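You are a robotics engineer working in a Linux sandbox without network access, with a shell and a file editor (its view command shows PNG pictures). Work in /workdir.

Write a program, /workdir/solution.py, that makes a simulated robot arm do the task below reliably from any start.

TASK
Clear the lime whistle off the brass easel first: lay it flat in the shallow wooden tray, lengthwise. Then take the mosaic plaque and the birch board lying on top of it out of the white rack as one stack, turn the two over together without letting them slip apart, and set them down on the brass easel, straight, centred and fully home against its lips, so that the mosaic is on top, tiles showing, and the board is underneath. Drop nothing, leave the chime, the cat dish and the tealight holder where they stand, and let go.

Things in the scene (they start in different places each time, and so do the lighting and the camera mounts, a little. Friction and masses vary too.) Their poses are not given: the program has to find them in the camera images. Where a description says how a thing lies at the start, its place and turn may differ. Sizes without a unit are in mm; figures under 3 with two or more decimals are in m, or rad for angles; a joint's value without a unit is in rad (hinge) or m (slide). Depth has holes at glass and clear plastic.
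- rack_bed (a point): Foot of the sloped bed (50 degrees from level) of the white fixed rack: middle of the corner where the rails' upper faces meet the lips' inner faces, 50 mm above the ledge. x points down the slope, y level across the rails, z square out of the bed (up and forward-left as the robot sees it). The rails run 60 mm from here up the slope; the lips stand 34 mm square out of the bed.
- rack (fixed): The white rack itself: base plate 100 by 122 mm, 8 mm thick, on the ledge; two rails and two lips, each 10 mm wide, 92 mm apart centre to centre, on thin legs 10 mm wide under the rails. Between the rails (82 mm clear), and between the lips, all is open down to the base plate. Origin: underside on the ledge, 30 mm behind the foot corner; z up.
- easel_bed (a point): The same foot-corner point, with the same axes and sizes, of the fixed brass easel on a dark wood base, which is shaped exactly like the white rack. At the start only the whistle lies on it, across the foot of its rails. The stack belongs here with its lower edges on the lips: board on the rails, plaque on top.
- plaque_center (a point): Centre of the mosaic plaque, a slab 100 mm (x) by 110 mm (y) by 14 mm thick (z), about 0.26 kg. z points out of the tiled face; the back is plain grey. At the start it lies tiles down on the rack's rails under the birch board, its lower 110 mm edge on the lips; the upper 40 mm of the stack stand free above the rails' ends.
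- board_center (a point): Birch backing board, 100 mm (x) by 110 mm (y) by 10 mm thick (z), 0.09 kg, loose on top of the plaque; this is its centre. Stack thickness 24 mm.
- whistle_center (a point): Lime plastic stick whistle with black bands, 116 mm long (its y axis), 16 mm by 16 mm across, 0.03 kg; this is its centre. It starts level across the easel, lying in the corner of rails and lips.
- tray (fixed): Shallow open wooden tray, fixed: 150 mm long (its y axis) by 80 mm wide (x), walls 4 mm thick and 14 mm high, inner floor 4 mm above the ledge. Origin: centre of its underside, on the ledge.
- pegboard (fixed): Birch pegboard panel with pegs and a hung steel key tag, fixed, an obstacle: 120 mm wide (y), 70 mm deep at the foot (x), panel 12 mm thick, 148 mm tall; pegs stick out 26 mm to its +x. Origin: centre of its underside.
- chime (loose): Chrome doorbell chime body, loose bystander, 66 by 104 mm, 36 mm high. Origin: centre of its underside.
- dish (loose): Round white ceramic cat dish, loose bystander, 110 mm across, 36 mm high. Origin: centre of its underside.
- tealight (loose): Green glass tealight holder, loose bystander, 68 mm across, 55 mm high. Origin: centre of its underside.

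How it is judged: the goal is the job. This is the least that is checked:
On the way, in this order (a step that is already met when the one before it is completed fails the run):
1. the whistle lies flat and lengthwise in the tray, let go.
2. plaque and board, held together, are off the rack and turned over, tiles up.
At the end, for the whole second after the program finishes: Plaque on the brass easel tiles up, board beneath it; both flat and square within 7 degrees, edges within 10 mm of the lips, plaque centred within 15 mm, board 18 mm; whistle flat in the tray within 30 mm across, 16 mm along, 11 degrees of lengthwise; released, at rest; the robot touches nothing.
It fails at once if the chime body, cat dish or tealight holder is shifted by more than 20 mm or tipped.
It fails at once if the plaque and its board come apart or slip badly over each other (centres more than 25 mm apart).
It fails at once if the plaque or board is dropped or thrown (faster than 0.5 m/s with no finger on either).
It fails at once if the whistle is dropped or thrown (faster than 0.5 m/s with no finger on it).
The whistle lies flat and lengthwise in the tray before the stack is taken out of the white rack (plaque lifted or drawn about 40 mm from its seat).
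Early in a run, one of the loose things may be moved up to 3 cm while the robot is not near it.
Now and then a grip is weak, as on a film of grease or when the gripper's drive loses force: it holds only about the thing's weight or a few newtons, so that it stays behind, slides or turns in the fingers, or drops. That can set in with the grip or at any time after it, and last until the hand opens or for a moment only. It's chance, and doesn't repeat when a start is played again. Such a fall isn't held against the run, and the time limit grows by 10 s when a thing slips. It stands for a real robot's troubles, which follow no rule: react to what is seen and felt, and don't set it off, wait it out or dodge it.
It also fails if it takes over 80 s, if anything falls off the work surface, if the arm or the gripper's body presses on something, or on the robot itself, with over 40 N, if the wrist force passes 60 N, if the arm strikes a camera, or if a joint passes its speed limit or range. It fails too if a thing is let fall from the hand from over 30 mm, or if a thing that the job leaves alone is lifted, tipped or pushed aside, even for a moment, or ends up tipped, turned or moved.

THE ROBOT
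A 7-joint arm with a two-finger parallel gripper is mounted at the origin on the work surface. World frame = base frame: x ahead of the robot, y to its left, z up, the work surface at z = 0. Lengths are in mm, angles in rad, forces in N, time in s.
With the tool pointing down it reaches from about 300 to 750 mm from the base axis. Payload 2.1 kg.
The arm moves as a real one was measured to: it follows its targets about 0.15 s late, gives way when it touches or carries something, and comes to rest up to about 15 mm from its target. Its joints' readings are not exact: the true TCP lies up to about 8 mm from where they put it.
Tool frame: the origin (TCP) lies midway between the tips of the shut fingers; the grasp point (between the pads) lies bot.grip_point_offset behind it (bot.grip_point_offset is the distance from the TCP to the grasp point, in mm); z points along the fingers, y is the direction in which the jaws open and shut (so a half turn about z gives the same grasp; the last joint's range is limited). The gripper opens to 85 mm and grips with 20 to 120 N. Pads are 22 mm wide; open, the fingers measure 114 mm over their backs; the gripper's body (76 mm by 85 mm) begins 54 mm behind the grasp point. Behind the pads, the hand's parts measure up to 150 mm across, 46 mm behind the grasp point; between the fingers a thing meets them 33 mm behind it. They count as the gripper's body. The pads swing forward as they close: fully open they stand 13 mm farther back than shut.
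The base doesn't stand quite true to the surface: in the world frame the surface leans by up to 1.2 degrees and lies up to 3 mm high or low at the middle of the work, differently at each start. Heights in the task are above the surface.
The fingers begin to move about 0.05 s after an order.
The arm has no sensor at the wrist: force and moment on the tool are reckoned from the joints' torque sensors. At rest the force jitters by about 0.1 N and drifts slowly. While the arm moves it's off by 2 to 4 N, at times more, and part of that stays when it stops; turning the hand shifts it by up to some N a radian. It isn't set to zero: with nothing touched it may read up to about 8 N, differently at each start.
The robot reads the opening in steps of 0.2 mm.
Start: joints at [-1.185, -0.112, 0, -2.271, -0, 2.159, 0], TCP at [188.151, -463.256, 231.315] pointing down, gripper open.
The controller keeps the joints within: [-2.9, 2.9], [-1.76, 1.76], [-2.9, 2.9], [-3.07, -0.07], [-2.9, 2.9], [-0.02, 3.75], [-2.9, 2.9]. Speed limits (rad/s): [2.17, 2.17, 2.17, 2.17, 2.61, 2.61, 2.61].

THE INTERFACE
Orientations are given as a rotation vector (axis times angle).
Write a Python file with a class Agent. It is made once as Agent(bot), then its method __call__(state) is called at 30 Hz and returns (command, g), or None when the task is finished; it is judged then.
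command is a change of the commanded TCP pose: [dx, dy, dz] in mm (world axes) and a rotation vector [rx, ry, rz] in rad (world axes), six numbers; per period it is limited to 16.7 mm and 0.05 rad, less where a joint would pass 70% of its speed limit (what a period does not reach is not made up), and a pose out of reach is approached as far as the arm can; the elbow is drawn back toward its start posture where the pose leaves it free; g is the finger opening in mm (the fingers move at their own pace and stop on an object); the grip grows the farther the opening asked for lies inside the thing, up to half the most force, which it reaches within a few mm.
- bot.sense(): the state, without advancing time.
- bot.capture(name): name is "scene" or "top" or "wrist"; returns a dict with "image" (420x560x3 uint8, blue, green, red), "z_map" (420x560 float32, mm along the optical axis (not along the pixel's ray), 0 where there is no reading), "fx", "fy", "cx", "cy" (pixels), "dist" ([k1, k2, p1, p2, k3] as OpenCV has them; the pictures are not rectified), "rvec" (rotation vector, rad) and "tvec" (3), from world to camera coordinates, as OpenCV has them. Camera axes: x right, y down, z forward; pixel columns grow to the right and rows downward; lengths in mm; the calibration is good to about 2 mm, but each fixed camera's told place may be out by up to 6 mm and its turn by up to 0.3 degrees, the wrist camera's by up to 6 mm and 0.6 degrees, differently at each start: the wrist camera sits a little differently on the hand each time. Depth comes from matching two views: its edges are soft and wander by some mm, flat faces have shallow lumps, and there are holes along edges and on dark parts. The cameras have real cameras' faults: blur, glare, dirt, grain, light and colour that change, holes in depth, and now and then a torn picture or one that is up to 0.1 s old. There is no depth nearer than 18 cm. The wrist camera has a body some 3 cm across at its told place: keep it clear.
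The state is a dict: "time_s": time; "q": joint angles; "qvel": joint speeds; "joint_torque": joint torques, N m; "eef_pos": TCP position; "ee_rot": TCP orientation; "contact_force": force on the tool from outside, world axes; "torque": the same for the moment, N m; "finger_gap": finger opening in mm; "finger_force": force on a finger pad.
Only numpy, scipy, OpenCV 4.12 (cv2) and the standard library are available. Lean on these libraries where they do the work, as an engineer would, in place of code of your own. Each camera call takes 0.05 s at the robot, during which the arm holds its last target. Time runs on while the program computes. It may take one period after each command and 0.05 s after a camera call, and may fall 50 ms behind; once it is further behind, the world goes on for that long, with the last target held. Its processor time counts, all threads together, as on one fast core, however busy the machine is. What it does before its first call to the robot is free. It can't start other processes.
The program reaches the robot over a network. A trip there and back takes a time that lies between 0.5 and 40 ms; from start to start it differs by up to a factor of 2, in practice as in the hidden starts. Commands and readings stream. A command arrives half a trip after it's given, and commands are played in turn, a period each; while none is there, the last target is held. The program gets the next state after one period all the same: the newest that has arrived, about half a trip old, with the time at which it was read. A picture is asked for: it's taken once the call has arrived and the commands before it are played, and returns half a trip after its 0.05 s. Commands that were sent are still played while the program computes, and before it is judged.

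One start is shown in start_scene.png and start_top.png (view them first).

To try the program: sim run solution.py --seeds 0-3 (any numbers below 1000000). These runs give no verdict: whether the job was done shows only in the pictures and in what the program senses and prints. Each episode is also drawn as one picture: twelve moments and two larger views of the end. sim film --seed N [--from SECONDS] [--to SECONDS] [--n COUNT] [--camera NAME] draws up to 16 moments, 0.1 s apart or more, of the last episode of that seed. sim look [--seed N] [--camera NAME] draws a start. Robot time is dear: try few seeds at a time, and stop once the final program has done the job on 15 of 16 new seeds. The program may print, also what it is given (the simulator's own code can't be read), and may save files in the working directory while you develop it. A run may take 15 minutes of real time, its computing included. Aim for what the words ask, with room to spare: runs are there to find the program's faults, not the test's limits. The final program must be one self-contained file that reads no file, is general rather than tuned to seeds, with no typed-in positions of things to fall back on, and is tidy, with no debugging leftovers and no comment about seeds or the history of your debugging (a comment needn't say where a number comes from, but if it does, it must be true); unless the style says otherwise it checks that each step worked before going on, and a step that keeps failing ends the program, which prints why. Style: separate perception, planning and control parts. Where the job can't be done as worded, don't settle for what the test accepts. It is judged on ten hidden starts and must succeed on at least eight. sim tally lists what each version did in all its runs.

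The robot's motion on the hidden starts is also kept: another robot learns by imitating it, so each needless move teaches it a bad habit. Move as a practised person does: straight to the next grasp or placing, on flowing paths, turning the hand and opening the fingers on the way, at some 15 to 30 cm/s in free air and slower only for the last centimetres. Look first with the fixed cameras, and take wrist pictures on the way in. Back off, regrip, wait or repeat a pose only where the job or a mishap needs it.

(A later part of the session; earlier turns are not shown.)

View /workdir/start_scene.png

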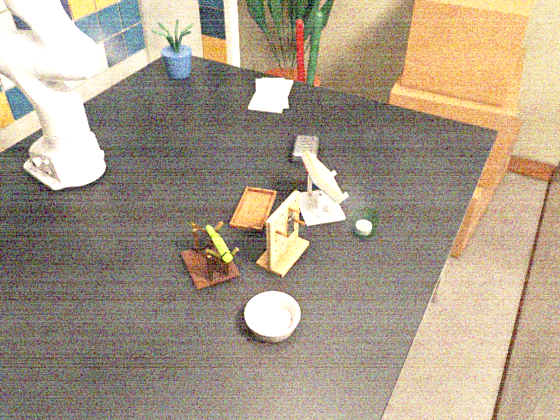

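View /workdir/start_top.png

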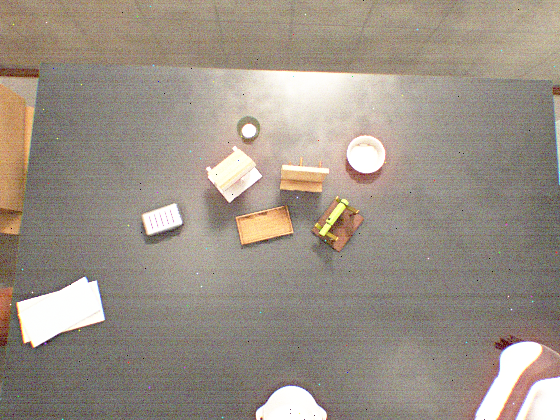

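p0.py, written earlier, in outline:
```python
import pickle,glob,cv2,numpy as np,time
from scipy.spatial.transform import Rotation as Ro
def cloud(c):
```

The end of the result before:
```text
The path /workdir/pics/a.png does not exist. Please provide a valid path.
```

```bash
cd /workdir; cat > p1.py <<'E'
from p0 import *
D=[pickle.load(open(f,'rb')) for f in sorted(glob.glob('data/c*.pkl'))]
ims=[]
for d in D:
    im=np.median([c['image'] for c in d['top']],0).astype('f4')
    tab=np.median(im[80:300,100:450].reshape(-1,3),0)
    L=np.log(cv2.GaussianBlur(im,(3,3),0)+20);L-=np.log(tab+20)
    b,g,r=L[...,0],L[...,1],L[...,2]
    lime=np.minimum(g-b,3*(g-r)); wood=np.minimum(r-b,3*(r-g))
    print(tab,np.sort(lime[80:300,100:450].ravel())[-100],np.sort(wood[80:300,100:450].ravel())[-600])
    ims.append(np.vstack([cv2.applyColorMap(np.clip(a*400+40,0,255).astype('uint8'),cv2.COLORMAP_TURBO)[70:290,90:490] for a in (lime,wood)]))
cv2.imwrite('pics/a.png',np.vstack([np.hstack(ims[i:i+4]) for i in (0,4)]))
E
python3 p1.py
```

View /workdir/pics/a.png

```text
[116. 120. 120.] 0.39295864 0.49106026
[101. 106. 109.] 0.49384022 0.44338465
[117. 128. 134.] 0.49742365 0.46232796
[142. 143. 142.] 0.19408035 0.3942151
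[101. 110. 114.] 0.4573803 0.56013584
[161. 153. 147.] 0.15391302 0.39937735
[110. 118. 124.] 0.5741286 0.46204472
[118. 126. 135.] 0.5607147 0.57353354
```

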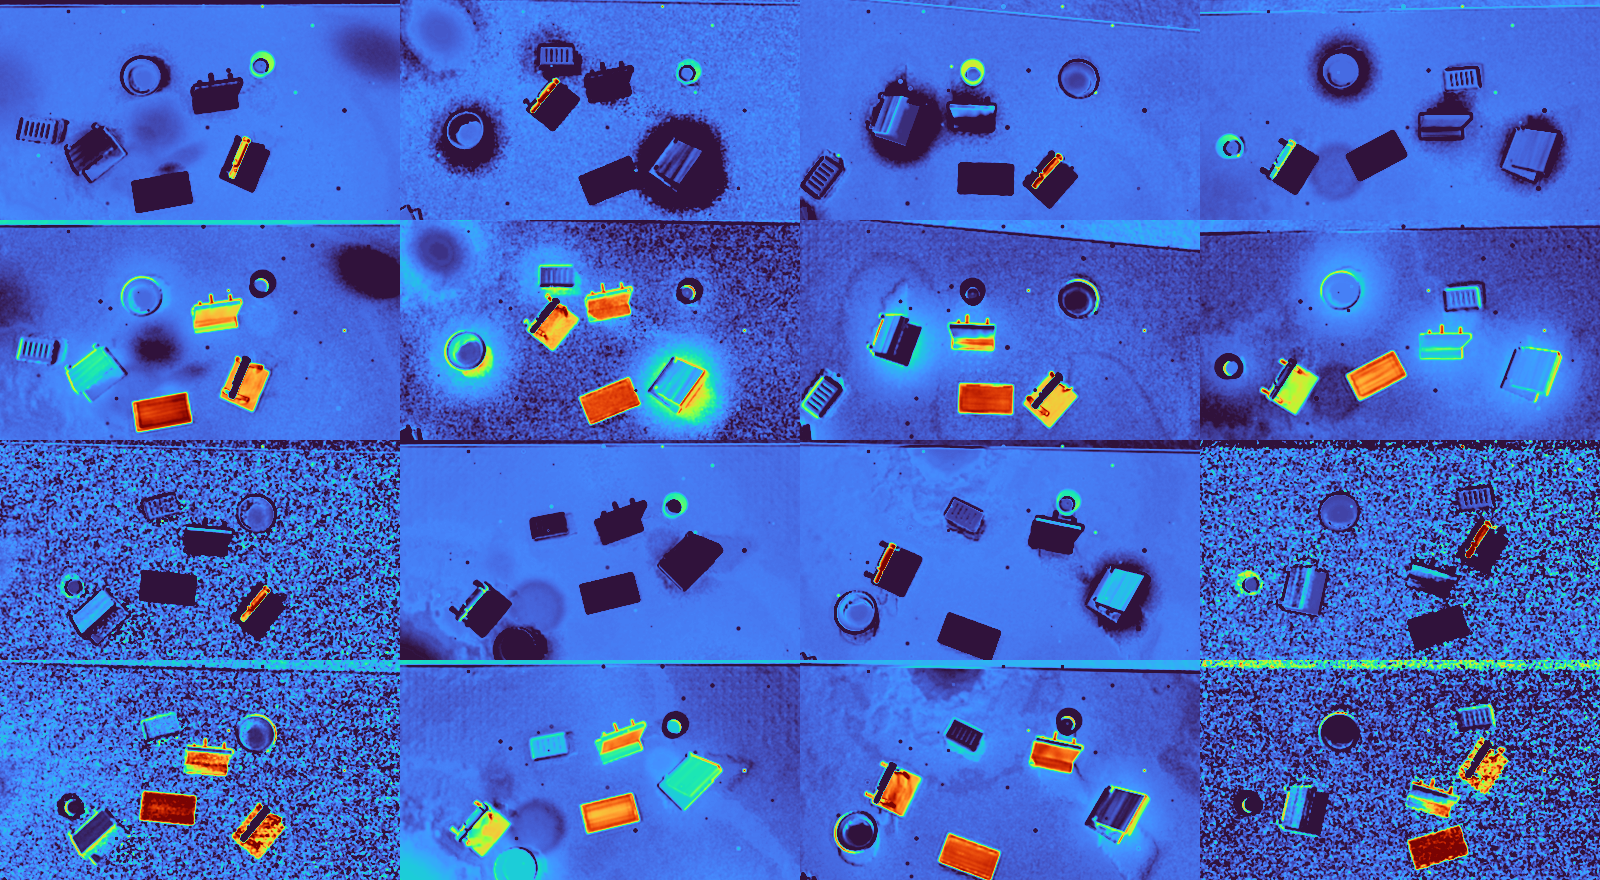

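```bash
cd /workdir; cat > ex.py <<'E'
import numpy as np, pickle
from scipy.spatial.transform import Rotation as Ro
def rot(p): return Ro.from_rotvec([p[3],p[4],0])*Ro.from_rotvec([0,0,p[5]])*Ro.from_rotvec([np.pi,0,0])
def bedpose(xy,psi,off,side):
    psi=np.radians(psi);a=np.radians(50);c,s=np.cos(psi),np.sin(psi)
    X=np.array([c*np.cos(a),s*np.cos(a),-np.sin(a)]);Z=np.array([c*np.sin(a),s*np.sin(a),np.cos(a)])
    t=np.radians(40)
    return np.r_[np.r_[xy,50]+X*off[0]+Z*off[1],t*s,-t*c,psi+side*np.pi/2]
class Agent:
    def __init__(s, bot):
        s.bot=bot;s.gen=None;s.log=[];s.pics=[];s.g=85
    def __call__(s, st):
        s.st=st
        if s.gen is None:s.gen=s.run()
        return next(s.gen,None)
    def step(s,p):
        d=np.r_[p[:3]-s.p[:3],(rot(p)*rot(s.p).inv()).as_rotvec()];s.p=p;s.log.append((p,s.g,s.st));yield d,s.g
    def move(s,p,T,snap=()):
        p0=s.p;n=int(T*30)
        for i in range(1,n+1):
            u=i/n;yield from s.step(p0+(p-p0)*u**3*(10-15*u+6*u*u))
            if i in snap:s.snap()
    def snap(s,n='wrist'):
        a=s.bot.sense();c=s.bot.capture(n);s.pics.append((n,c,a,s.bot.sense()))
    def run(s):
        R=Ro.from_rotvec(s.st['ee_rot']).as_matrix()
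        s.p=np.r_[s.st['eef_pos'],0,0,np.arctan2(R[1,0],R[0,0])]
        for k in range(3):s.snap('top');s.snap('scene')
        def at(p,T,snap=()):
            yield from s.move(p,T,snap);yield from s.move(p,1.0);s.snap();s.snap()
        yield from at(bedpose([513,-89],66,(-130,40),-1),2.5,(50,55,60,65,70))
        s.g=45
        yield from at(bedpose([513,-89],66,(-70,8),-1),1.2,(10,14,18,22))
        yield from at(bedpose([513,-89],66,(-30,8),-1),1.0)
        yield from s.move(bedpose([513,-89],66,(-150,40),-1),1.0)
        s.g=16
        yield from at(np.r_[400,130,130,0,0,np.radians(97)],2.5)
        s.g=60
        yield from s.move(np.r_[400,200,270,0,0,np.radians(110)],1.2)
        yield from at(bedpose([555,330],38,(-200,70),1),1.5)
        yield from at(bedpose([555,330],38,(-150,12),1),1.)
        pickle.dump((s.log,s.pics),open('/workdir/data/ex0.pkl','wb'))
E
sim run ex.py --seeds 0-0
cat > v2.py <<'E'
import pickle,cv2,numpy as np
from ex import *
np.set_printoptions(precision=2,suppress=True,linewidth=180)
log,pics=pickle.load(open('data/ex0.pkl','rb'))
for p,g,st in log[::6]:
    print(round(st['time_s'],2),p[:3],st['eef_pos']-p[:3],np.degrees((Ro.from_rotvec(st['ee_rot'])*rot(p).inv()).as_rotvec()),st['contact_force'],st['finger_gap'],st['q'][[2,4,6]])
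W=[p for p in pics if p[0]=='wrist']
for n,c,a,b in W:
    R=cv2.Rodrigues(c['rvec'])[0];o=-R.T@c['tvec']
    print(round(a['time_s'],3),round(b['time_s'],3),[Ro.from_rotvec(s['ee_rot']).inv().apply(o-s['eef_pos']) for s in(a,b)])
sel=[0,6,12,14,16,18,20]
def dv(c):
    im=cv2.applyColorMap(np.clip((c['z_map']-170)*1.0,0,255).astype('uint8'),cv2.COLORMAP_TURBO);im[c['z_map']==0]=0;return im
t=[np.vstack([W[i][1]['image'],dv(W[i][1])]) for i in sel];t.append(t[0]*0)
cv2.imwrite('pics/a.png',np.vstack([np.hstack(t[i:i+4]) for i in (0,4)]))
E
python3 v2.py
```

View /workdir/pics/a.png

```text
seed 0: ran (21.03 s, 0.06 s of it while the program computed)
  peaks (forces smoothed over 0.04 s; joint_speed as a share of its limit): {'wrist_N': 2.19, 'joint_speed': 0.69}
seed 0 drawn, picture: /workdir/pics/film_9_0.png
1 run
0.0 [ 188.1  -463.11  229.43] [-0.01 -0.01  0.  ] [ 0.19  0.08 -0.  ] [ 1.59  1.84 -3.01] 85.383 [ 0. -0.  0.]
0.58 [ 190.23 -460.82  229.05] [-2.14 -2.29  0.38] [-0.06  0.19 -0.31] [ 1.49  1.79 -3.17] 85.06499999999998 [0. 0. 0.]
0.78 [ 200.07 -450.26  227.3 ] [-11.68 -12.74   2.14] [-1.24  0.75 -1.69] [ 0.77  1.88 -2.93] 85.06499999999998 [ 0. -0. -0.]
0.98 [ 220.58 -428.24  223.64] [-22.52 -28.52   3.71] [-3.26  1.74 -3.79] [ 0.81  1.26 -2.95] 85.06499999999998 [ 0.01  0.01 -0.  ]
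1.18 [ 251.77 -394.74  218.07] [-30.82 -40.95   3.55] [-4.58  2.83 -5.71] [ 0.11  1.59 -2.96] 85.06499999999998 [ 0.03  0.05 -0.02]
1.38 [ 291.47 -352.12  210.99] [-38.13 -50.2    4.25] [-5.31  4.04 -7.07] [-0.05  2.   -3.84] 85.06499999999998 [ 0.05  0.12 -0.07]
1.58 [ 335.99 -304.3   203.04] [-42.47 -53.66   5.72] [-5.7   5.17 -7.72] [ 0.14  1.57 -2.48] 85.06499999999998 [ 0.07  0.21 -0.14]
1.78 [ 380.91 -256.08  195.03] [-43.78 -51.87   7.3 ] [-5.79  5.9  -7.6 ] [-1.36  1.58 -1.5 ] 85.06499999999998 [ 0.1   0.33 -0.22]
1.98 [ 421.69 -212.28  187.75] [-41.   -46.     6.04] [-5.2   6.16 -6.7 ] [-0.2   1.43 -2.46] 85.06499999999998 [ 0.13  0.45 -0.32]
2.25 [ 454.5  -177.05  181.89] [-31.84 -25.69   1.41] [-3.17  5.33 -4.01] [-2.49  1.63 -2.12] 85.06499999999998 [ 0.16  0.58 -0.43]
2.52 [ 476.86 -153.04  177.91] [-26.89 -20.08   2.66] [-2.14  4.29 -2.84] [-1.85  0.19 -2.17] 85.06499999999998 [ 0.18  0.67 -0.52]
2.84 [ 488.36 -140.69  175.85] [-15.07  -6.39   1.31] [-0.57  2.56 -0.96] [-2.55  0.11 -2.01] 85.06499999999998 [ 0.19  0.74 -0.59]
3.11 [ 491.42 -137.4   175.31] [-9.3  -0.7   0.49] [ 0.07  1.66 -0.11] [-0.86  1.4  -2.47] 85.06499999999998 [ 0.19  0.77 -0.62]
3.31 [ 491.48 -137.35  175.3 ] [-7.51  0.75  0.38] [0.21 1.36 0.13] [-1.7   0.46 -2.22] 85.06499999999998 [ 0.19  0.77 -0.63]
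3.51 [ 491.48 -137.35  175.3 ] [-7.09  1.25  0.54] [0.23 1.29 0.2 ] [-2.24  0.67 -1.93] 85.06499999999998 [ 0.19  0.77 -0.63]
3.71 [ 491.48 -137.35  175.3 ] [-6.98  1.46  0.52] [0.23 1.28 0.22] [-2.33  0.65 -2.26] 85.06499999999998 [ 0.19  0.77 -0.63]
3.91 [ 491.48 -137.35  175.3 ] [-6.96  1.33  0.45] [0.21 1.27 0.2 ] [-2.26  0.78 -2.19] 85.06499999999998 [ 0.18  0.78 -0.63]
4.11 [ 491.48 -137.35  175.3 ] [-6.9   1.31  0.41] [0.2  1.27 0.2 ] [-2.42  0.9  -1.98] 85.06499999999998 [ 0.17  0.78 -0.63]
4.44 [ 491.54 -137.2   174.53] [-6.88  1.12  1.11] [0.18 1.26 0.19] [-2.17  0.83 -2.23] 81.56700000000001 [ 0.17  0.78 -0.63]
4.64 [ 492.25 -135.61  166.32] [-7.5  -0.29  9.07] [0.21 1.25 0.21] [-2.52  0.59 -1.8 ] 53.583 [ 0.16  0.78 -0.63]
4.97 [ 493.74 -132.25  148.9 ] [-6.45 -1.29 14.42] [0.38 1.24 0.34] [-2.65  1.03 -1.79] 44.99699999999999 [ 0.16  0.79 -0.65]
5.24 [ 495.49 -128.34  128.62] [-5.74 -2.25 17.45] [0.57 1.26 0.44] [-2.25  1.09 -1.23] 44.99699999999999 [ 0.16  0.8  -0.67]
5.51 [ 496.75 -125.49  113.85] [-5.36 -1.86 14.48] [0.69 1.27 0.47] [-1.8   0.71 -1.36] 44.99699999999999 [ 0.16  0.82 -0.69]
5.71 [ 497.18 -124.53  108.87] [-4.76 -0.67  7.27] [0.72 1.22 0.45] [-1.39  0.38 -1.66] 44.99699999999999 [ 0.16  0.84 -0.71]
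5.91 [ 497.19 -124.51  108.77] [-4.47  0.37  0.51] [0.76 1.25 0.45] [-1.57  1.52 -1.66] 44.99699999999999 [ 0.16  0.84 -0.72]
6.11 [ 497.19 -124.51  108.77] [-4.28  0.21  0.42] [0.74 1.22 0.41] [-1.61  1.38 -1.16] 44.99699999999999 [ 0.16  0.84 -0.72]
6.31 [ 497.19 -124.51  108.77] [-4.26  0.16  0.41] [0.74 1.22 0.41] [-1.65  1.53 -1.59] 44.99699999999999 [ 0.16  0.84 -0.72]
6.51 [ 497.19 -124.51  108.77] [-4.25  0.15  0.42] [0.74 1.22 0.41] [-1.63  1.46 -1.44] 44.99699999999999 [ 0.16  0.84 -0.72]
6.71 [ 497.19 -124.51  108.77] [-4.25  0.16  0.42] [0.74 1.22 0.41] [-1.72  1.58 -1.58] 44.99699999999999 [ 0.16  0.84 -0.72]
7.04 [ 497.39 -124.06  108.18] [-4.46 -0.28  0.99] [0.74 1.22 0.41] [-1.61  1.73 -1.4 ] 44.99699999999999 [ 0.16  0.84 -0.72]
7.24 [ 499.39 -119.58  102.33] [-6.24 -4.56  6.92] [0.76 1.19 0.39] [-1.39  1.63 -1.84] 44.99699999999999 [ 0.16  0.85 -0.72]
7.44 [ 503.07 -111.3    91.54] [-7.63 -8.87 14.68] [0.78 1.08 0.39] [-1.68 -0.21 -1.72] 44.99699999999999 [ 0.16  0.86 -0.73]
7.64 [ 506.37 -103.88   81.86] [-7.5  -6.67 12.62] [0.78 1.16 0.48] [-1.07  1.61 -1.7 ] 44.99699999999999 [ 0.17  0.88 -0.74]
7.84 [ 507.62 -101.08   78.21] [-5.49 -1.77  5.04] [0.77 1.22 0.52] [-1.32  1.37 -1.35] 44.99699999999999 [ 0.18  0.89 -0.75]
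8.04 [ 507.65 -101.02   78.12] [-4.42  0.35  1.07] [0.76 1.2  0.47] [-1.49  1.35 -1.28] 44.99699999999999 [ 0.19  0.9  -0.75]
8.24 [ 507.65 -101.02   78.12] [-4.21  0.1   1.03] [0.72 1.16 0.42] [-1.52  1.29 -0.91] 44.99699999999999 [ 0.19  0.9  -0.75]
8.44 [ 507.65 -101.02   78.12] [-4.19  0.08  1.04] [0.72 1.16 0.42] [-1.75  1.32 -0.95] 44.99699999999999 [ 0.19  0.9  -0.75]
8.64 [ 507.65 -101.02   78.12] [-4.19  0.06  1.04] [0.71 1.16 0.41] [-1.65  1.22 -1.02] 44.99699999999999 [ 0.19  0.9  -0.75]
8.84 [ 507.65 -101.02   78.12] [-4.19  0.06  1.02] [0.71 1.16 0.41] [-1.49  1.23 -0.91] 44.99699999999999 [ 0.19  0.9  -0.75]
9.18 [ 507.24 -101.94   80.29] [-3.72  0.98 -1.12] [0.7  1.16 0.41] [-1.7   1.13 -0.87] 44.99699999999999 [ 0.19  0.9  -0.75]
9.38 [ 503.16 -111.11  101.73] [  0.48  10.07 -22.44] [0.69 1.14 0.41] [-1.72  1.49 -1.54] 44.99699999999999 [ 0.19  0.9  -0.75]
9.57 [ 495.61 -128.05  141.38] [ 12.73  15.93 -49.21] [-0.27 -0.11 -0.16] [-2.42  2.44 -3.84] 44.99699999999999 [ 0.18  0.9  -0.75]
9.78 [ 488.85 -143.23  176.91] [ 16.26   9.63 -42.58] [-0.73 -1.51 -0.08] [-1.82  0.65 -2.98] 44.99699999999999 [ 0.16  0.86 -0.73]
9.97 [ 486.3  -148.96  190.32] [  9.63   0.04 -13.95] [-0.84 -1.9  -0.17] [-2.59 -0.11 -1.21] 44.99699999999999 [ 0.13  0.81 -0.69]
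10.18 [ 486.13 -148.7   190.53] [ 4.99 -3.3  -0.86] [-0.85 -1.69 -0.23] [-0.92  2.01 -1.82] 41.498999999999995 [ 0.12  0.8  -0.67]
10.38 [ 484.59 -143.73  189.45] [ 5.72 -7.81 -0.12] [ 0.41 -0.61 -1.72] [-0.77  1.65 -2.06] 16.059 [ 0.12  0.79 -0.67]
10.57 [ 480.32 -129.92  186.46] [  9.54 -18.19   1.8 ] [ 3.53  2.13 -5.62] [-1.78  0.3  -1.49] 16.059 [ 0.12  0.79 -0.67]
10.78 [ 472.93 -106.01  181.26] [ 13.39 -23.78   3.76] [ 7.93  5.27 -9.35] [-2.59 -0.08 -1.69] 16.059 [ 0.13  0.77 -0.73]
10.97 [462.75 -73.05 174.1 ] [ 17.26 -29.69   6.17] [ 10.69   7.04 -13.5 ] [-1.82 -1.06 -2.87] 16.059 [ 0.15  0.76 -0.84]
11.18 [450.63 -33.82 165.58] [ 19.46 -32.12   7.36] [ 11.7    7.43 -17.31] [-3.1  -1.49 -3.05] 16.059 [ 0.19  0.73 -0.98]
11.38 [437.75   7.85 156.53] [ 18.57 -31.73   7.59] [ 11.57   6.72 -20.38] [-3.12 -2.03 -2.92] 16.059 [ 0.24  0.68 -1.11]
11.57 [425.41  47.76 147.86] [ 15.07 -29.07   7.14] [ 10.65   5.34 -22.3 ] [-2.56 -2.69 -3.8 ] 16.059 [ 0.29  0.61 -1.21]
11.78 [414.84  81.99 140.43] [ 10.39 -23.97   6.38] [  8.76   3.66 -21.59] [-2.65 -3.36 -4.1 ] 16.059 [ 0.34  0.5  -1.28]
11.97 [406.94 107.55 134.88] [  5.29 -17.01   5.71] [  6.33   2.31 -18.18] [-2.79 -4.98 -4.45] 16.059 [ 0.38  0.37 -1.33]
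12.18 [402.16 123.02 131.52] [  0.22 -10.72   5.62] [  3.98   1.17 -13.54] [-2.37 -5.01 -4.62] 16.059 [ 0.41  0.27 -1.37]
12.38 [400.23 129.25 130.16] [-4.38 -4.82  2.33] [ 2.2   0.88 -8.89] [-2.44 -5.14 -2.43] 16.059 [ 0.41  0.2  -1.39]
12.57 [400. 130. 130.] [-4.65  0.49  0.47] [ 1.25  0.86 -5.75] [-1.01 -5.15 -2.98] 16.059 [ 0.41  0.16 -1.4 ]
12.78 [400. 130. 130.] [-3.96 -0.04 -0.07] [ 1.07  0.91 -4.93] [-1.04 -4.8  -3.31] 16.059 [ 0.38  0.15 -1.41]
12.97 [400. 130. 130.] [-3.84 -0.38  0.06] [ 1.09  0.93 -4.67] [-0.75 -5.13 -3.24] 16.059 [ 0.36  0.14 -1.41]
13.18 [400. 130. 130.] [-3.88 -0.17  0.25] [ 1.13  0.94 -4.42] [-0.78 -5.09 -3.21] 16.059 [ 0.33  0.13 -1.41]
13.38 [400. 130. 130.] [-3.92 -0.25  0.24] [ 1.18  0.97 -4.22] [-0.98 -5.37 -3.22] 16.059 [ 0.31  0.13 -1.41]
13.57 [400.   130.01 130.03] [-3.98 -0.27  0.2 ] [ 1.22  1.   -4.03] [-1.3  -5.34 -3.27] 16.059 [ 0.29  0.12 -1.41]
13.9 [400.   133.76 137.52] [-4.05 -3.86 -7.26] [ 1.25  1.03 -4.52] [-1.45 -5.33 -3.1 ] 34.344 [ 0.27  0.12 -1.41]
14.1 [400.   147.69 165.37] [ -0.13 -12.83 -30.92] [ 1.48  0.53 -6.53] [-2.29 -6.23 -4.21] 59.943 [ 0.26  0.11 -1.41]
14.3 [400.   168.64 207.28] [  5.49 -16.46 -49.93] [ 1.69  0.28 -8.46] [-1.72 -6.31 -5.61] 59.943 [ 0.25  0.11 -1.41]
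14.5 [400.   188.06 246.13] [  6.19 -12.92 -42.81] [ 1.64  0.01 -8.79] [-1.27 -4.99 -3.65] 59.943 [ 0.24  0.11 -1.42]
14.7 [400.   198.49 266.99] [  3.24  -4.3  -20.87] [ 1.72 -0.28 -7.23] [-1.22 -5.35 -3.98] 59.943 [ 0.24  0.11 -1.43]
14.9 [400.01 200.01 270.  ] [ 2.07  3.22 -3.58] [ 1.69 -0.13 -5.41] [-0.55 -6.03 -3.53] 59.943 [ 0.22  0.11 -1.45]
15.1 [402.82 202.47 269.36] [-1.34  0.46 -0.69] [ 0.92  1.04 -5.37] [-0.74 -5.73 -4.11] 59.943 [ 0.21  0.1  -1.45]
15.3 [414.27 212.47 266.76] [-13.02  -8.97   2.39] [-1.55  5.07 -6.86] [-0.53 -6.46 -4.05] 59.943 [ 0.19  0.1  -1.46]
15.5 [434.21 229.9  262.23] [-22.   -19.87   6.71] [-4.46  9.53 -8.29] [-1.91 -6.67 -3.02] 59.943 [ 0.17  0.1  -1.5 ]
15.7 [457.89 250.6  256.85] [-25.55 -23.56   4.59] [-4.97 12.18 -8.66] [-0.28 -5.24 -2.93] 59.943 [ 0.14  0.14 -1.58]
15.9 [478.86 268.93 252.09] [-24.78 -20.88   2.86] [-3.36 12.28 -7.53] [-0.71 -5.53 -4.37] 59.943 [ 0.1   0.22 -1.71]
16.1 [491.9  280.32 249.13] [-18.86 -13.56   0.81] [-0.91  9.8  -5.44] [-0.14 -5.67 -4.81] 59.943 [ 0.03  0.35 -1.89]
16.3 [495.87 283.8  248.22] [-9.27 -4.97 -2.08] [ 1.14  6.19 -3.45] [ 0.29 -5.98 -4.78] 59.943 [-0.08  0.54 -2.1 ]
16.5 [495.95 283.87 248.2 ] [-5.63 -1.02 -4.93] [ 1.76  4.18 -2.44] [ 0.96 -5.45 -5.39] 59.943 [-0.17  0.64 -2.21]
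16.7 [495.95 283.87 248.2 ] [-4.84 -0.93 -4.36] [ 1.88  3.92 -2.38] [ 0.65 -5.15 -5.32] 59.943 [-0.19  0.64 -2.22]
16.9 [495.95 283.87 248.2 ] [-4.65 -1.09 -4.38] [ 1.95  3.93 -2.42] [ 0.95 -5.08 -5.42] 59.943 [-0.19  0.64 -2.22]
17.1 [495.95 283.87 248.2 ] [-4.63 -0.86 -4.37] [ 2.01  3.94 -2.42] [ 0.96 -5.16 -5.35] 59.943 [-0.2   0.64 -2.22]
17.3 [495.95 283.87 248.2 ] [-4.54 -0.81 -4.39] [ 2.07  3.94 -2.43] [ 0.74 -5.51 -5.43] 59.943 [-0.21  0.64 -2.22]
17.63 [495.76 283.72 246.75] [-4.29 -0.52 -2.99] [ 2.15  3.95 -2.45] [ 0.63 -5.79 -5.88] 59.943 [-0.22  0.64 -2.22]
17.83 [493.92 282.28 232.34] [-2.49  1.04 11.11] [ 2.22  4.01 -2.42] [ 0.32 -5.37 -5.44] 59.943 [-0.23  0.64 -2.22]
18.03 [490.5  279.61 205.7 ] [-1.05  2.16 27.07] [ 2.67  4.31 -2.3 ] [ 2.64 -4.97 -2.23] 59.943 [-0.32  0.75 -2.32]
18.23 [487.45 277.22 181.83] [-5.99 -0.36 24.29] [ 2.76  4.54 -2.1 ] [ 0.13 -6.34 -5.  ] 59.943 [-0.52  1.06 -2.61]
18.43 [486.29 276.32 172.82] [-2.55  0.78 22.34] [ 2.58  3.89 -1.69] [ 0.49 -6.5  -4.39] 59.943 [-0.75  1.29 -2.84]
18.63 [486.27 276.3  172.62] [ 2.88  1.8  21.31] [ 2.1   3.12 -2.32] [ 1.03 -5.48 -4.72] 59.943 [-1.    1.29 -2.85]
18.83 [486.27 276.3  172.62] [ 1.93  2.78 19.38] [ 1.81  3.05 -2.34] [ 0.53 -5.14 -4.63] 59.943 [-1.06  1.29 -2.85]
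19.03 [486.27 276.3  172.62] [ 2.73  1.27 19.13] [ 1.84  3.09 -2.54] [ 1.36 -5.83 -5.01] 59.943 [-1.07  1.29 -2.85]
19.23 [486.27 276.3  172.62] [ 3.15  1.55 19.83] [ 1.81  2.94 -2.41] [ 1.2  -5.03 -4.98] 59.943 [-1.08  1.29 -2.85]
19.43 [486.27 276.3  172.62] [ 4.93  1.73 21.41] [ 1.54  2.52 -1.82] [ 0.68 -5.39 -5.83] 59.943 [-1.09  1.27 -2.84]
2.05 2.117 [array([ -83.61,   -4.45, -139.91]), array([ -85.51,    4.86, -150.27])]
2.283 2.35 [array([ -83.46,   -2.81, -141.29]), array([ -85.98,    0.81, -146.47])]
2.517 2.583 [array([ -83.46,   -2.78, -141.22]), array([ -85.9 ,    0.45, -146.52])]
2.75 2.808 [array([ -83.58,   -2.31, -141.66]), array([ -85.2 ,   -1.17, -144.55])]
2.975 3.042 [array([ -83.77,   -2.14, -142.03]), array([ -84.79,   -1.57, -143.73])]
4.208 4.275 [array([ -84.04,   -1.99, -142.48]), array([ -84.06,   -1.99, -142.49])]
4.275 4.342 [array([ -84.04,   -1.98, -142.48]), array([ -84.05,   -2.  , -142.48])]
4.675 4.742 [array([ -84.  ,   -1.88, -142.24]), array([ -84.26,   -2.5 , -143.58])]
4.875 4.942 [array([ -83.93,   -1.64, -141.82]), array([ -84.44,   -3.22, -144.66])]
5.075 5.142 [array([ -83.92,   -1.51, -141.64]), array([ -84.44,   -3.55, -145.24])]
5.275 5.342 [array([ -83.95,   -1.46, -141.54]), array([ -84.28,   -3.68, -145.49])]
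6.808 6.875 [array([ -84.04,   -1.99, -142.48]), array([ -84.04,   -2.  , -142.49])]
6.875 6.942 [array([ -84.04,   -2.  , -142.49]), array([ -84.04,   -1.99, -142.48])]
8.942 9.008 [array([ -84.05,   -1.99, -142.47]), array([ -84.05,   -1.98, -142.48])]
9.008 9.075 [array([ -84.05,   -1.99, -142.48]), array([ -84.04,   -1.99, -142.49])]
13.575 13.642 [array([ -84.05,   -1.96, -142.48]), array([ -84.02,   -2.07, -142.49])]
13.642 13.7 [array([ -84.05,   -1.97, -142.48]), array([ -84.03,   -2.04, -142.49])]
17.4 17.467 [array([ -84.05,   -1.99, -142.48]), array([ -84.03,   -1.98, -142.51])]
17.467 17.533 [array([ -84.05,   -2.  , -142.47]), array([ -84.03,   -1.98, -142.5 ])]
19.533 19.6 [array([ -84.08,   -1.91, -142.49]), array([ -84.  ,   -2.11, -142.46])]
19.6 19.667 [array([ -84.03,   -1.99, -142.48]), array([ -84.12,   -1.9 , -142.48])]
```

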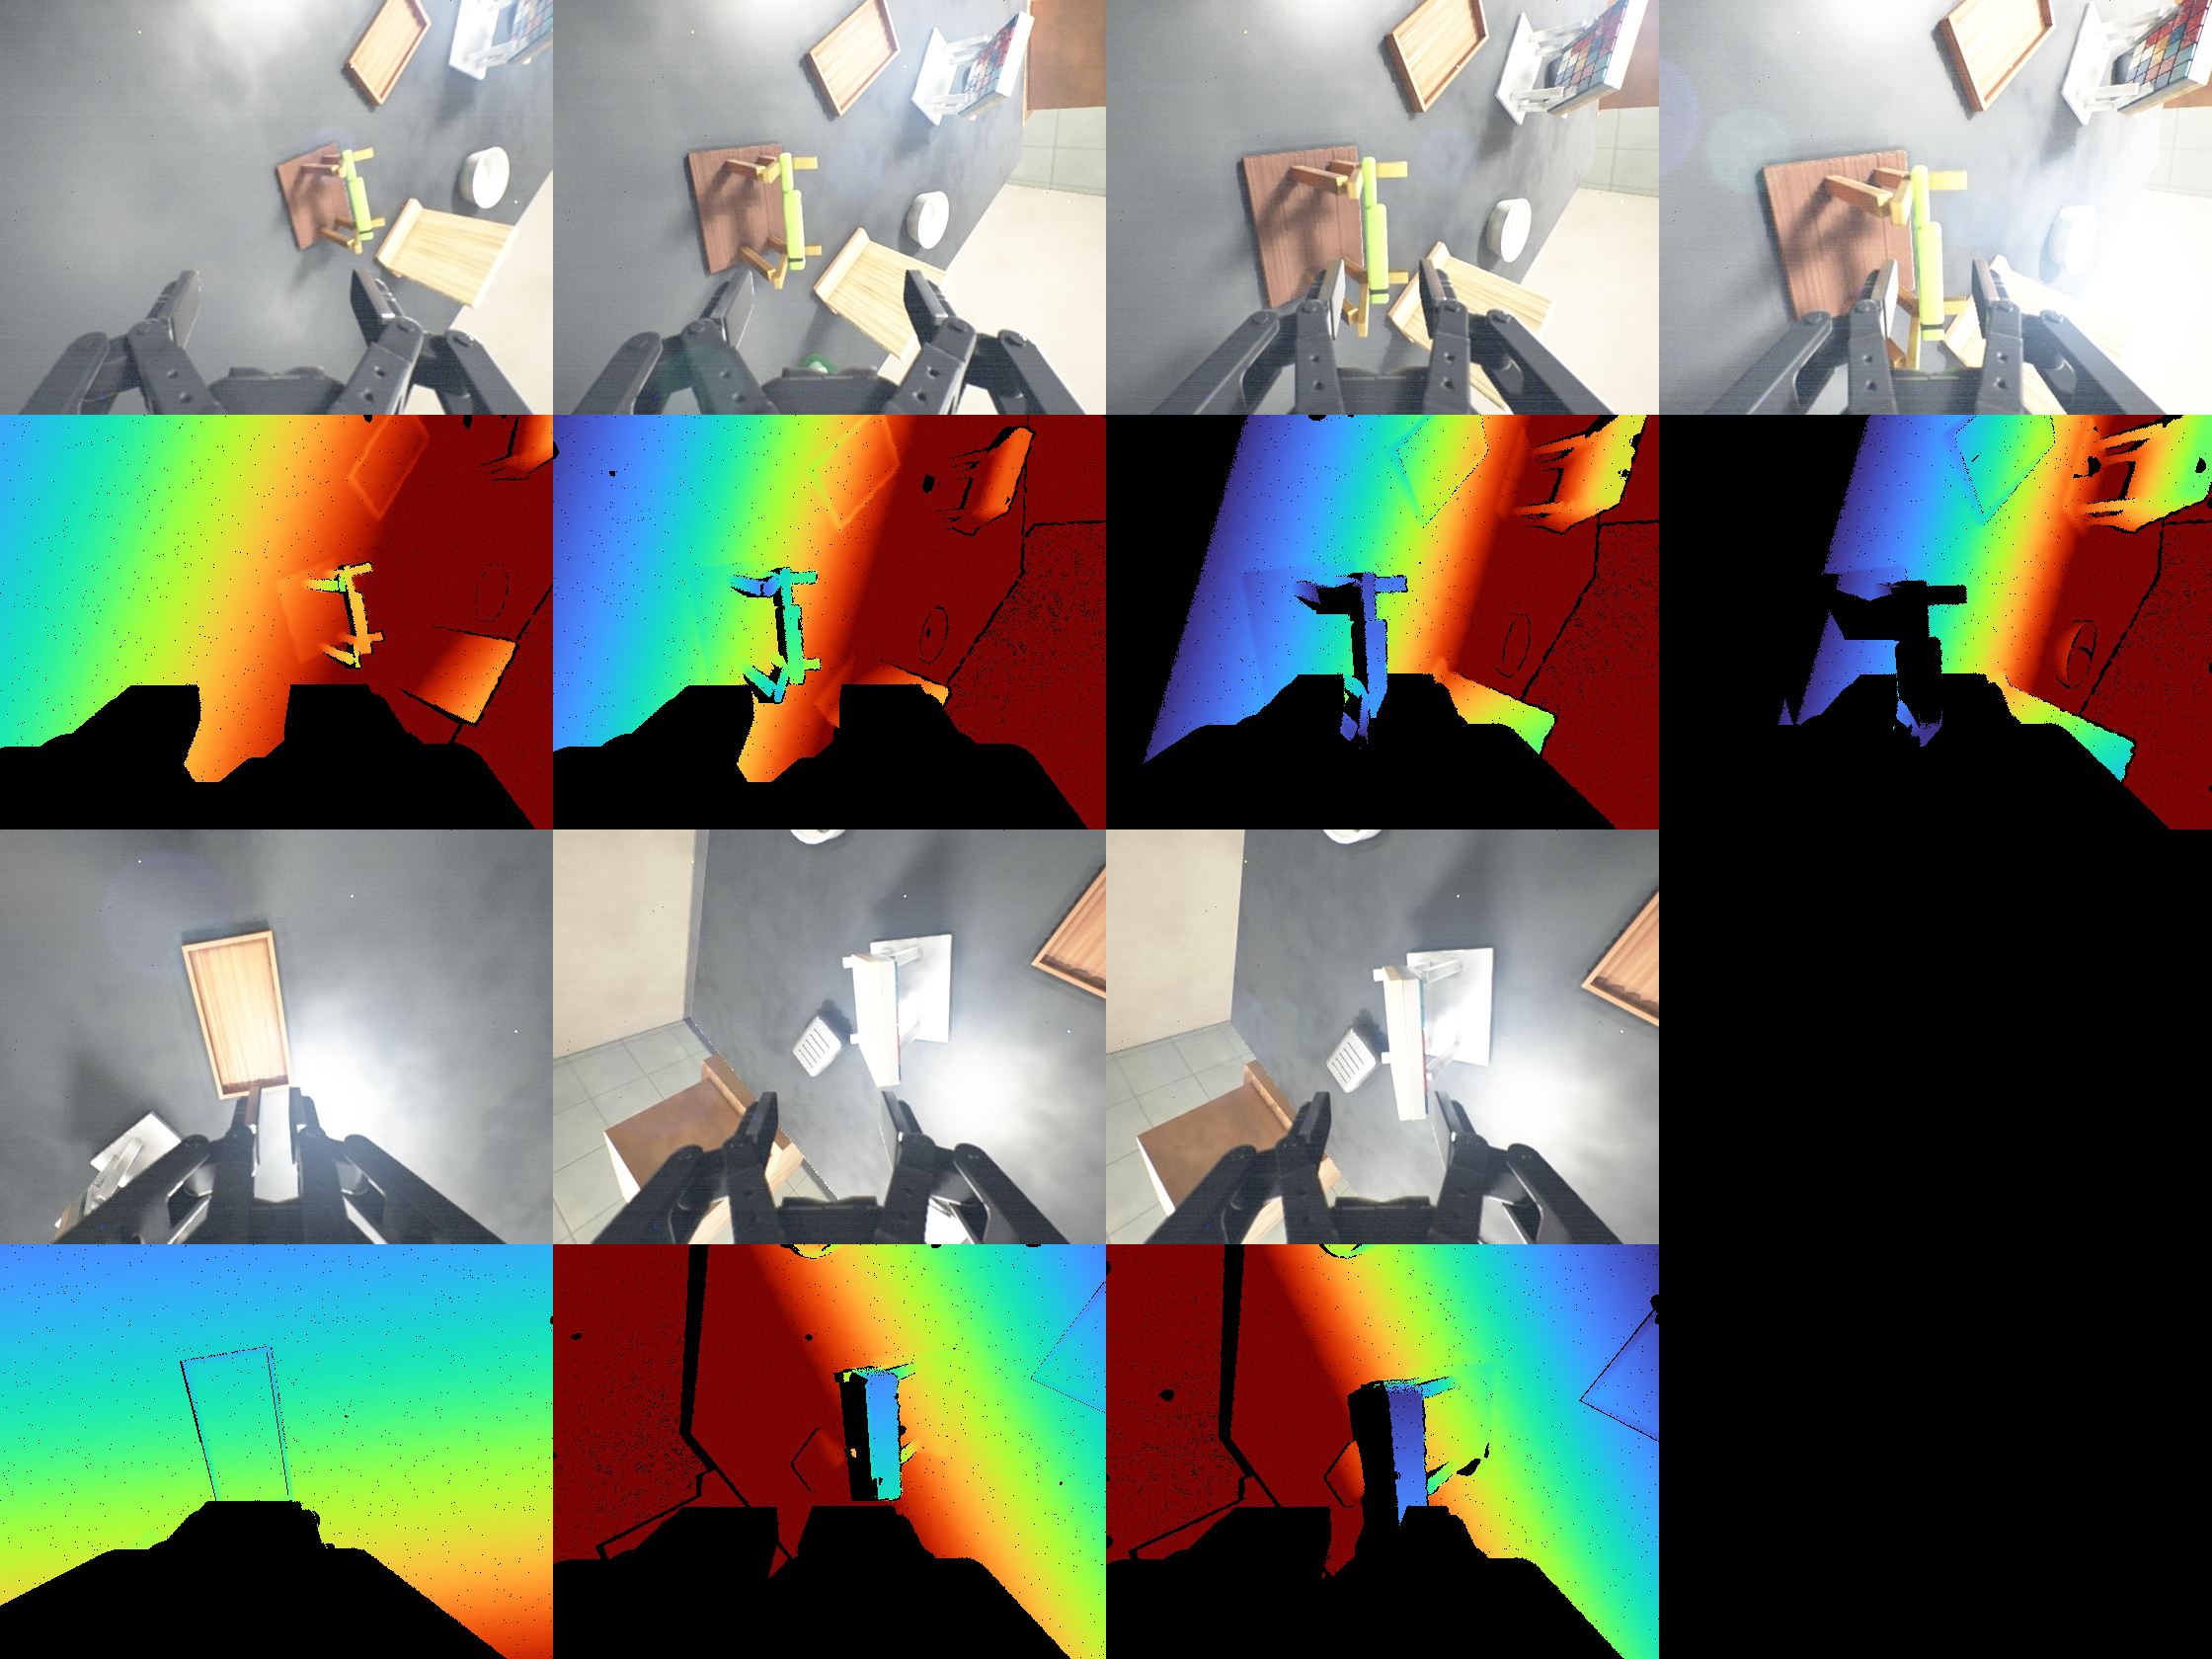

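```bash
cd /workdir; cat > ik.py <<'E'
import numpy as np,pickle,cv2
from ex import rot,bedpose,Ro
np.set_printoptions(precision=2,suppress=True,linewidth=180)
DH=[(0,333,0),(0,0,-90),(0,316,90),(82.5,0,90),(-82.5,384,-90),(0,0,90),(88,280.4,90)]
def fk(q):
    T=np.eye(4);o=[];z=[]
    for (a,d,al),t in zip(DH,q):
        ca,sa=np.cos(np.radians(al)),np.sin(np.radians(al));c,s=np.cos(t),np.sin(t)
        T=T@np.array([[c,-s,0,a],[s*ca,c*ca,-sa,-d*sa],[s*sa,c*sa,ca,d*ca],[0,0,0,1]]);o.append(T[:3,3]);z.append(T[:3,2])
    o=np.array(o);z=np.array(z)
    return T,np.vstack([np.cross(z,T[:3,3]-o).T/1000,z.T])
Q0=np.array([-1.185,-0.112,0,-2.271,0,2.159,0])
def step(q,p,k,mask=np.ones(7)):
    R=rot(p).as_matrix()
    for i in range(3):
        T,J=fk(q);e=np.r_[(p[:3]-T[:3,3])/1000,cv2.Rodrigues(R@T[:3,:3].T)[0].ravel()]
        Ji=np.linalg.pinv(J);q=q+Ji@e
        if i==0:q=q+k*(np.eye(7)-Ji@J)@((Q0-q)*mask)
    return q
if __name__=='__main__':
    log,pics=pickle.load(open('data/ex0.pkl','rb'))
    for l in log[::10]:print(round(l[2]['time_s'],2),l[2]['q'])
    Q=np.array([l[2]['q'] for l in log])
    for name,mask in dict(all=np.ones(7),q3=np.eye(7)[2],q234=np.array([0,1,1,1,0,0,0]),no17=np.array([0,1,1,1,1,1,0]),no7=np.array([1,1,1,1,1,1,0]),no1=np.array([0,1,1,1,1,1,1])).items():
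      for k in (0,.003,.01,.02,.05,.1,.3):
        q=Q[0];S=[]
        for p,g,st in log[:-45]:q=step(q,p,k,mask);S.append(q)
        S=np.array(S);print(name,k,np.sqrt(((S-Q[5:-40])**2).mean(0)))
E
python3 ik.py
```

View /workdir/pics/film_9_0.png

```text
0.0 [-1.19 -0.11  0.   -2.27 -0.    2.16  0.  ]
0.72 [-1.19 -0.11 -0.   -2.27  0.    2.16 -0.  ]
1.05 [-1.17 -0.11  0.01 -2.28  0.02  2.16 -0.  ]
1.38 [-1.1  -0.11  0.05 -2.3   0.12  2.11 -0.07]
1.72 [-1.01 -0.1   0.09 -2.33  0.29  2.07 -0.19]
2.05 [-0.9  -0.06  0.14 -2.33  0.49  2.06 -0.35]
2.52 [-0.81  0.02  0.18 -2.31  0.67  2.06 -0.52]
2.98 [-0.77  0.08  0.19 -2.28  0.76  2.06 -0.61]
3.38 [-0.76  0.09  0.19 -2.28  0.77  2.06 -0.63]
3.71 [-0.76  0.09  0.19 -2.28  0.77  2.06 -0.63]
4.04 [-0.74  0.09  0.18 -2.28  0.78  2.06 -0.63]
4.51 [-0.73  0.09  0.16 -2.28  0.78  2.06 -0.63]
4.97 [-0.72  0.11  0.16 -2.28  0.79  2.09 -0.65]
5.44 [-0.7   0.18  0.16 -2.28  0.82  2.14 -0.69]
5.78 [-0.69  0.22  0.16 -2.28  0.84  2.18 -0.72]
6.11 [-0.68  0.23  0.16 -2.28  0.84  2.19 -0.72]
6.44 [-0.68  0.23  0.16 -2.28  0.84  2.19 -0.72]
6.78 [-0.68  0.23  0.16 -2.28  0.84  2.19 -0.72]
7.24 [-0.68  0.23  0.16 -2.28  0.85  2.19 -0.72]
7.58 [-0.67  0.25  0.17 -2.29  0.87  2.22 -0.73]
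7.91 [-0.65  0.29  0.19 -2.29  0.9   2.26 -0.75]
8.24 [-0.65  0.29  0.19 -2.29  0.9   2.27 -0.75]
8.57 [-0.65  0.29  0.19 -2.29  0.9   2.27 -0.75]
8.91 [-0.65  0.29  0.19 -2.29  0.9   2.27 -0.75]
9.38 [-0.65  0.29  0.19 -2.29  0.9   2.27 -0.75]
9.71 [-0.68  0.21  0.17 -2.28  0.87  2.22 -0.74]
10.04 [-0.71  0.08  0.12 -2.26  0.8   2.08 -0.68]
10.38 [-0.71  0.07  0.12 -2.26  0.79  2.06 -0.67]
10.71 [-0.69  0.07  0.12 -2.27  0.78  2.06 -0.7 ]
11.04 [-0.62 -0.01  0.16 -2.37  0.75  2.14 -0.88]
11.38 [-0.48 -0.14  0.24 -2.53  0.68  2.3  -1.11]
11.71 [-0.32 -0.21  0.32 -2.63  0.54  2.42 -1.26]
12.04 [-0.2  -0.22  0.39 -2.65  0.33  2.45 -1.34]
12.38 [-0.11 -0.21  0.41 -2.65  0.2   2.45 -1.39]
12.71 [-0.07 -0.19  0.39 -2.64  0.15  2.45 -1.41]
13.04 [-0.03 -0.19  0.35 -2.64  0.14  2.45 -1.41]
13.38 [ 0.   -0.18  0.31 -2.64  0.13  2.45 -1.41]
13.83 [ 0.04 -0.18  0.27 -2.64  0.12  2.45 -1.41]
14.17 [ 0.08 -0.18  0.25 -2.62  0.11  2.44 -1.41]
14.5 [ 0.15 -0.26  0.24 -2.5   0.11  2.26 -1.42]
14.83 [ 0.21 -0.32  0.23 -2.4   0.11  2.1  -1.44]
15.17 [ 0.24 -0.32  0.2  -2.38  0.1   2.08 -1.45]
15.5 [ 0.28 -0.32  0.17 -2.39  0.1   2.14 -1.5 ]
15.83 [ 0.35 -0.31  0.12 -2.51  0.18  2.5  -1.66]
16.17 [ 0.53 -0.25 -0.   -2.61  0.41  2.9  -1.96]
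16.5 [ 0.75 -0.19 -0.17 -2.61  0.64  3.06 -2.21]
16.83 [ 0.78 -0.19 -0.19 -2.61  0.64  3.07 -2.22]
17.17 [ 0.79 -0.19 -0.2  -2.61  0.64  3.07 -2.22]
17.63 [ 0.8  -0.19 -0.22 -2.61  0.64  3.07 -2.22]
17.97 [ 0.87 -0.19 -0.28 -2.61  0.69  3.08 -2.26]
18.3 [ 1.24 -0.13 -0.58 -2.59  1.18  3.15 -2.72]
18.63 [ 1.67 -0.11 -1.   -2.54  1.29  3.2  -2.85]
18.97 [ 1.74 -0.12 -1.07 -2.54  1.29  3.22 -2.85]
19.3 [ 1.76 -0.12 -1.08 -2.54  1.28  3.22 -2.85]
all 0 [0.33 0.04 0.35 0.03 0.18 0.04 0.18]
all 0.003 [0.32 0.04 0.34 0.02 0.17 0.04 0.18]
all 0.01 [0.29 0.04 0.3  0.02 0.14 0.04 0.16]
all 0.02 [0.26 0.03 0.28 0.02 0.13 0.05 0.14]
all 0.05 [0.25 0.03 0.26 0.02 0.12 0.05 0.13]
all 0.1 [0.25 0.03 0.26 0.02 0.11 0.05 0.13]
all 0.3 [0.25 0.03 0.27 0.02 0.12 0.05 0.13]
q3 0 [0.33 0.04 0.35 0.03 0.18 0.04 0.18]
q3 0.003 [0.23 0.03 0.24 0.02 0.14 0.03 0.15]
q3 0.01 [0.09 0.02 0.1  0.02 0.08 0.04 0.1 ]
q3 0.02 [0.07 0.02 0.06 0.02 0.06 0.04 0.07]
q3 0.05 [0.13 0.02 0.12 0.02 0.07 0.04 0.06]
q3 0.1 [0.17 0.02 0.16 0.02 0.08 0.04 0.07]
q3 0.3 [0.2  0.02 0.2  0.02 0.1  0.04 0.08]
q234 0 [0.33 0.04 0.35 0.03 0.18 0.04 0.18]
q234 0.003 [0.22 0.03 0.24 0.02 0.14 0.03 0.15]
q234 0.01 [0.09 0.02 0.1  0.02 0.08 0.04 0.1 ]
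q234 0.02 [0.07 0.02 0.07 0.02 0.06 0.04 0.07]
q234 0.05 [0.13 0.02 0.13 0.02 0.07 0.04 0.06]
q234 0.1 [0.17 0.02 0.16 0.02 0.08 0.04 0.07]
q234 0.3 [0.2  0.02 0.2  0.02 0.1  0.04 0.09]
no17 0 [0.33 0.04 0.35 0.03 0.18 0.04 0.18]
no17 0.003 [0.23 0.03 0.25 0.02 0.14 0.04 0.15]
no17 0.01 [0.09 0.02 0.1  0.02 0.07 0.04 0.1 ]
no17 0.02 [0.03 0.02 0.03 0.02 0.03 0.04 0.06]
no17 0.05 [0.11 0.02 0.11 0.02 0.08 0.05 0.04]
no17 0.1 [0.16 0.02 0.15 0.02 0.1  0.05 0.05]
no17 0.3 [0.19 0.02 0.19 0.02 0.12 0.05 0.06]
no7 0 [0.33 0.04 0.35 0.03 0.18 0.04 0.18]
no7 0.003 [0.36 0.05 0.37 0.03 0.19 0.04 0.19]
no7 0.01 [0.36 0.04 0.38 0.03 0.19 0.04 0.19]
no7 0.02 [0.37 0.04 0.39 0.03 0.19 0.04 0.19]
no7 0.05 [0.39 0.04 0.4  0.03 0.2  0.05 0.19]
no7 0.1 [0.4  0.04 0.41 0.03 0.21 0.05 0.2 ]
no7 0.3 [0.41 0.04 0.42 0.03 0.21 0.05 0.2 ]
no1 0 [0.33 0.04 0.35 0.03 0.18 0.04 0.18]
no1 0.003 [0.2  0.03 0.22 0.02 0.12 0.04 0.14]
no1 0.01 [0.08 0.02 0.09 0.02 0.07 0.05 0.07]
no1 0.02 [0.14 0.02 0.17 0.03 0.23 0.05 0.16]
no1 0.05 [0.26 0.03 0.3  0.02 0.37 0.05 0.26]
no1 0.1 [0.33 0.03 0.37 0.02 0.42 0.05 0.29]
no1 0.3 [0.38 0.03 0.41 0.02 0.44 0.05 0.31]
```

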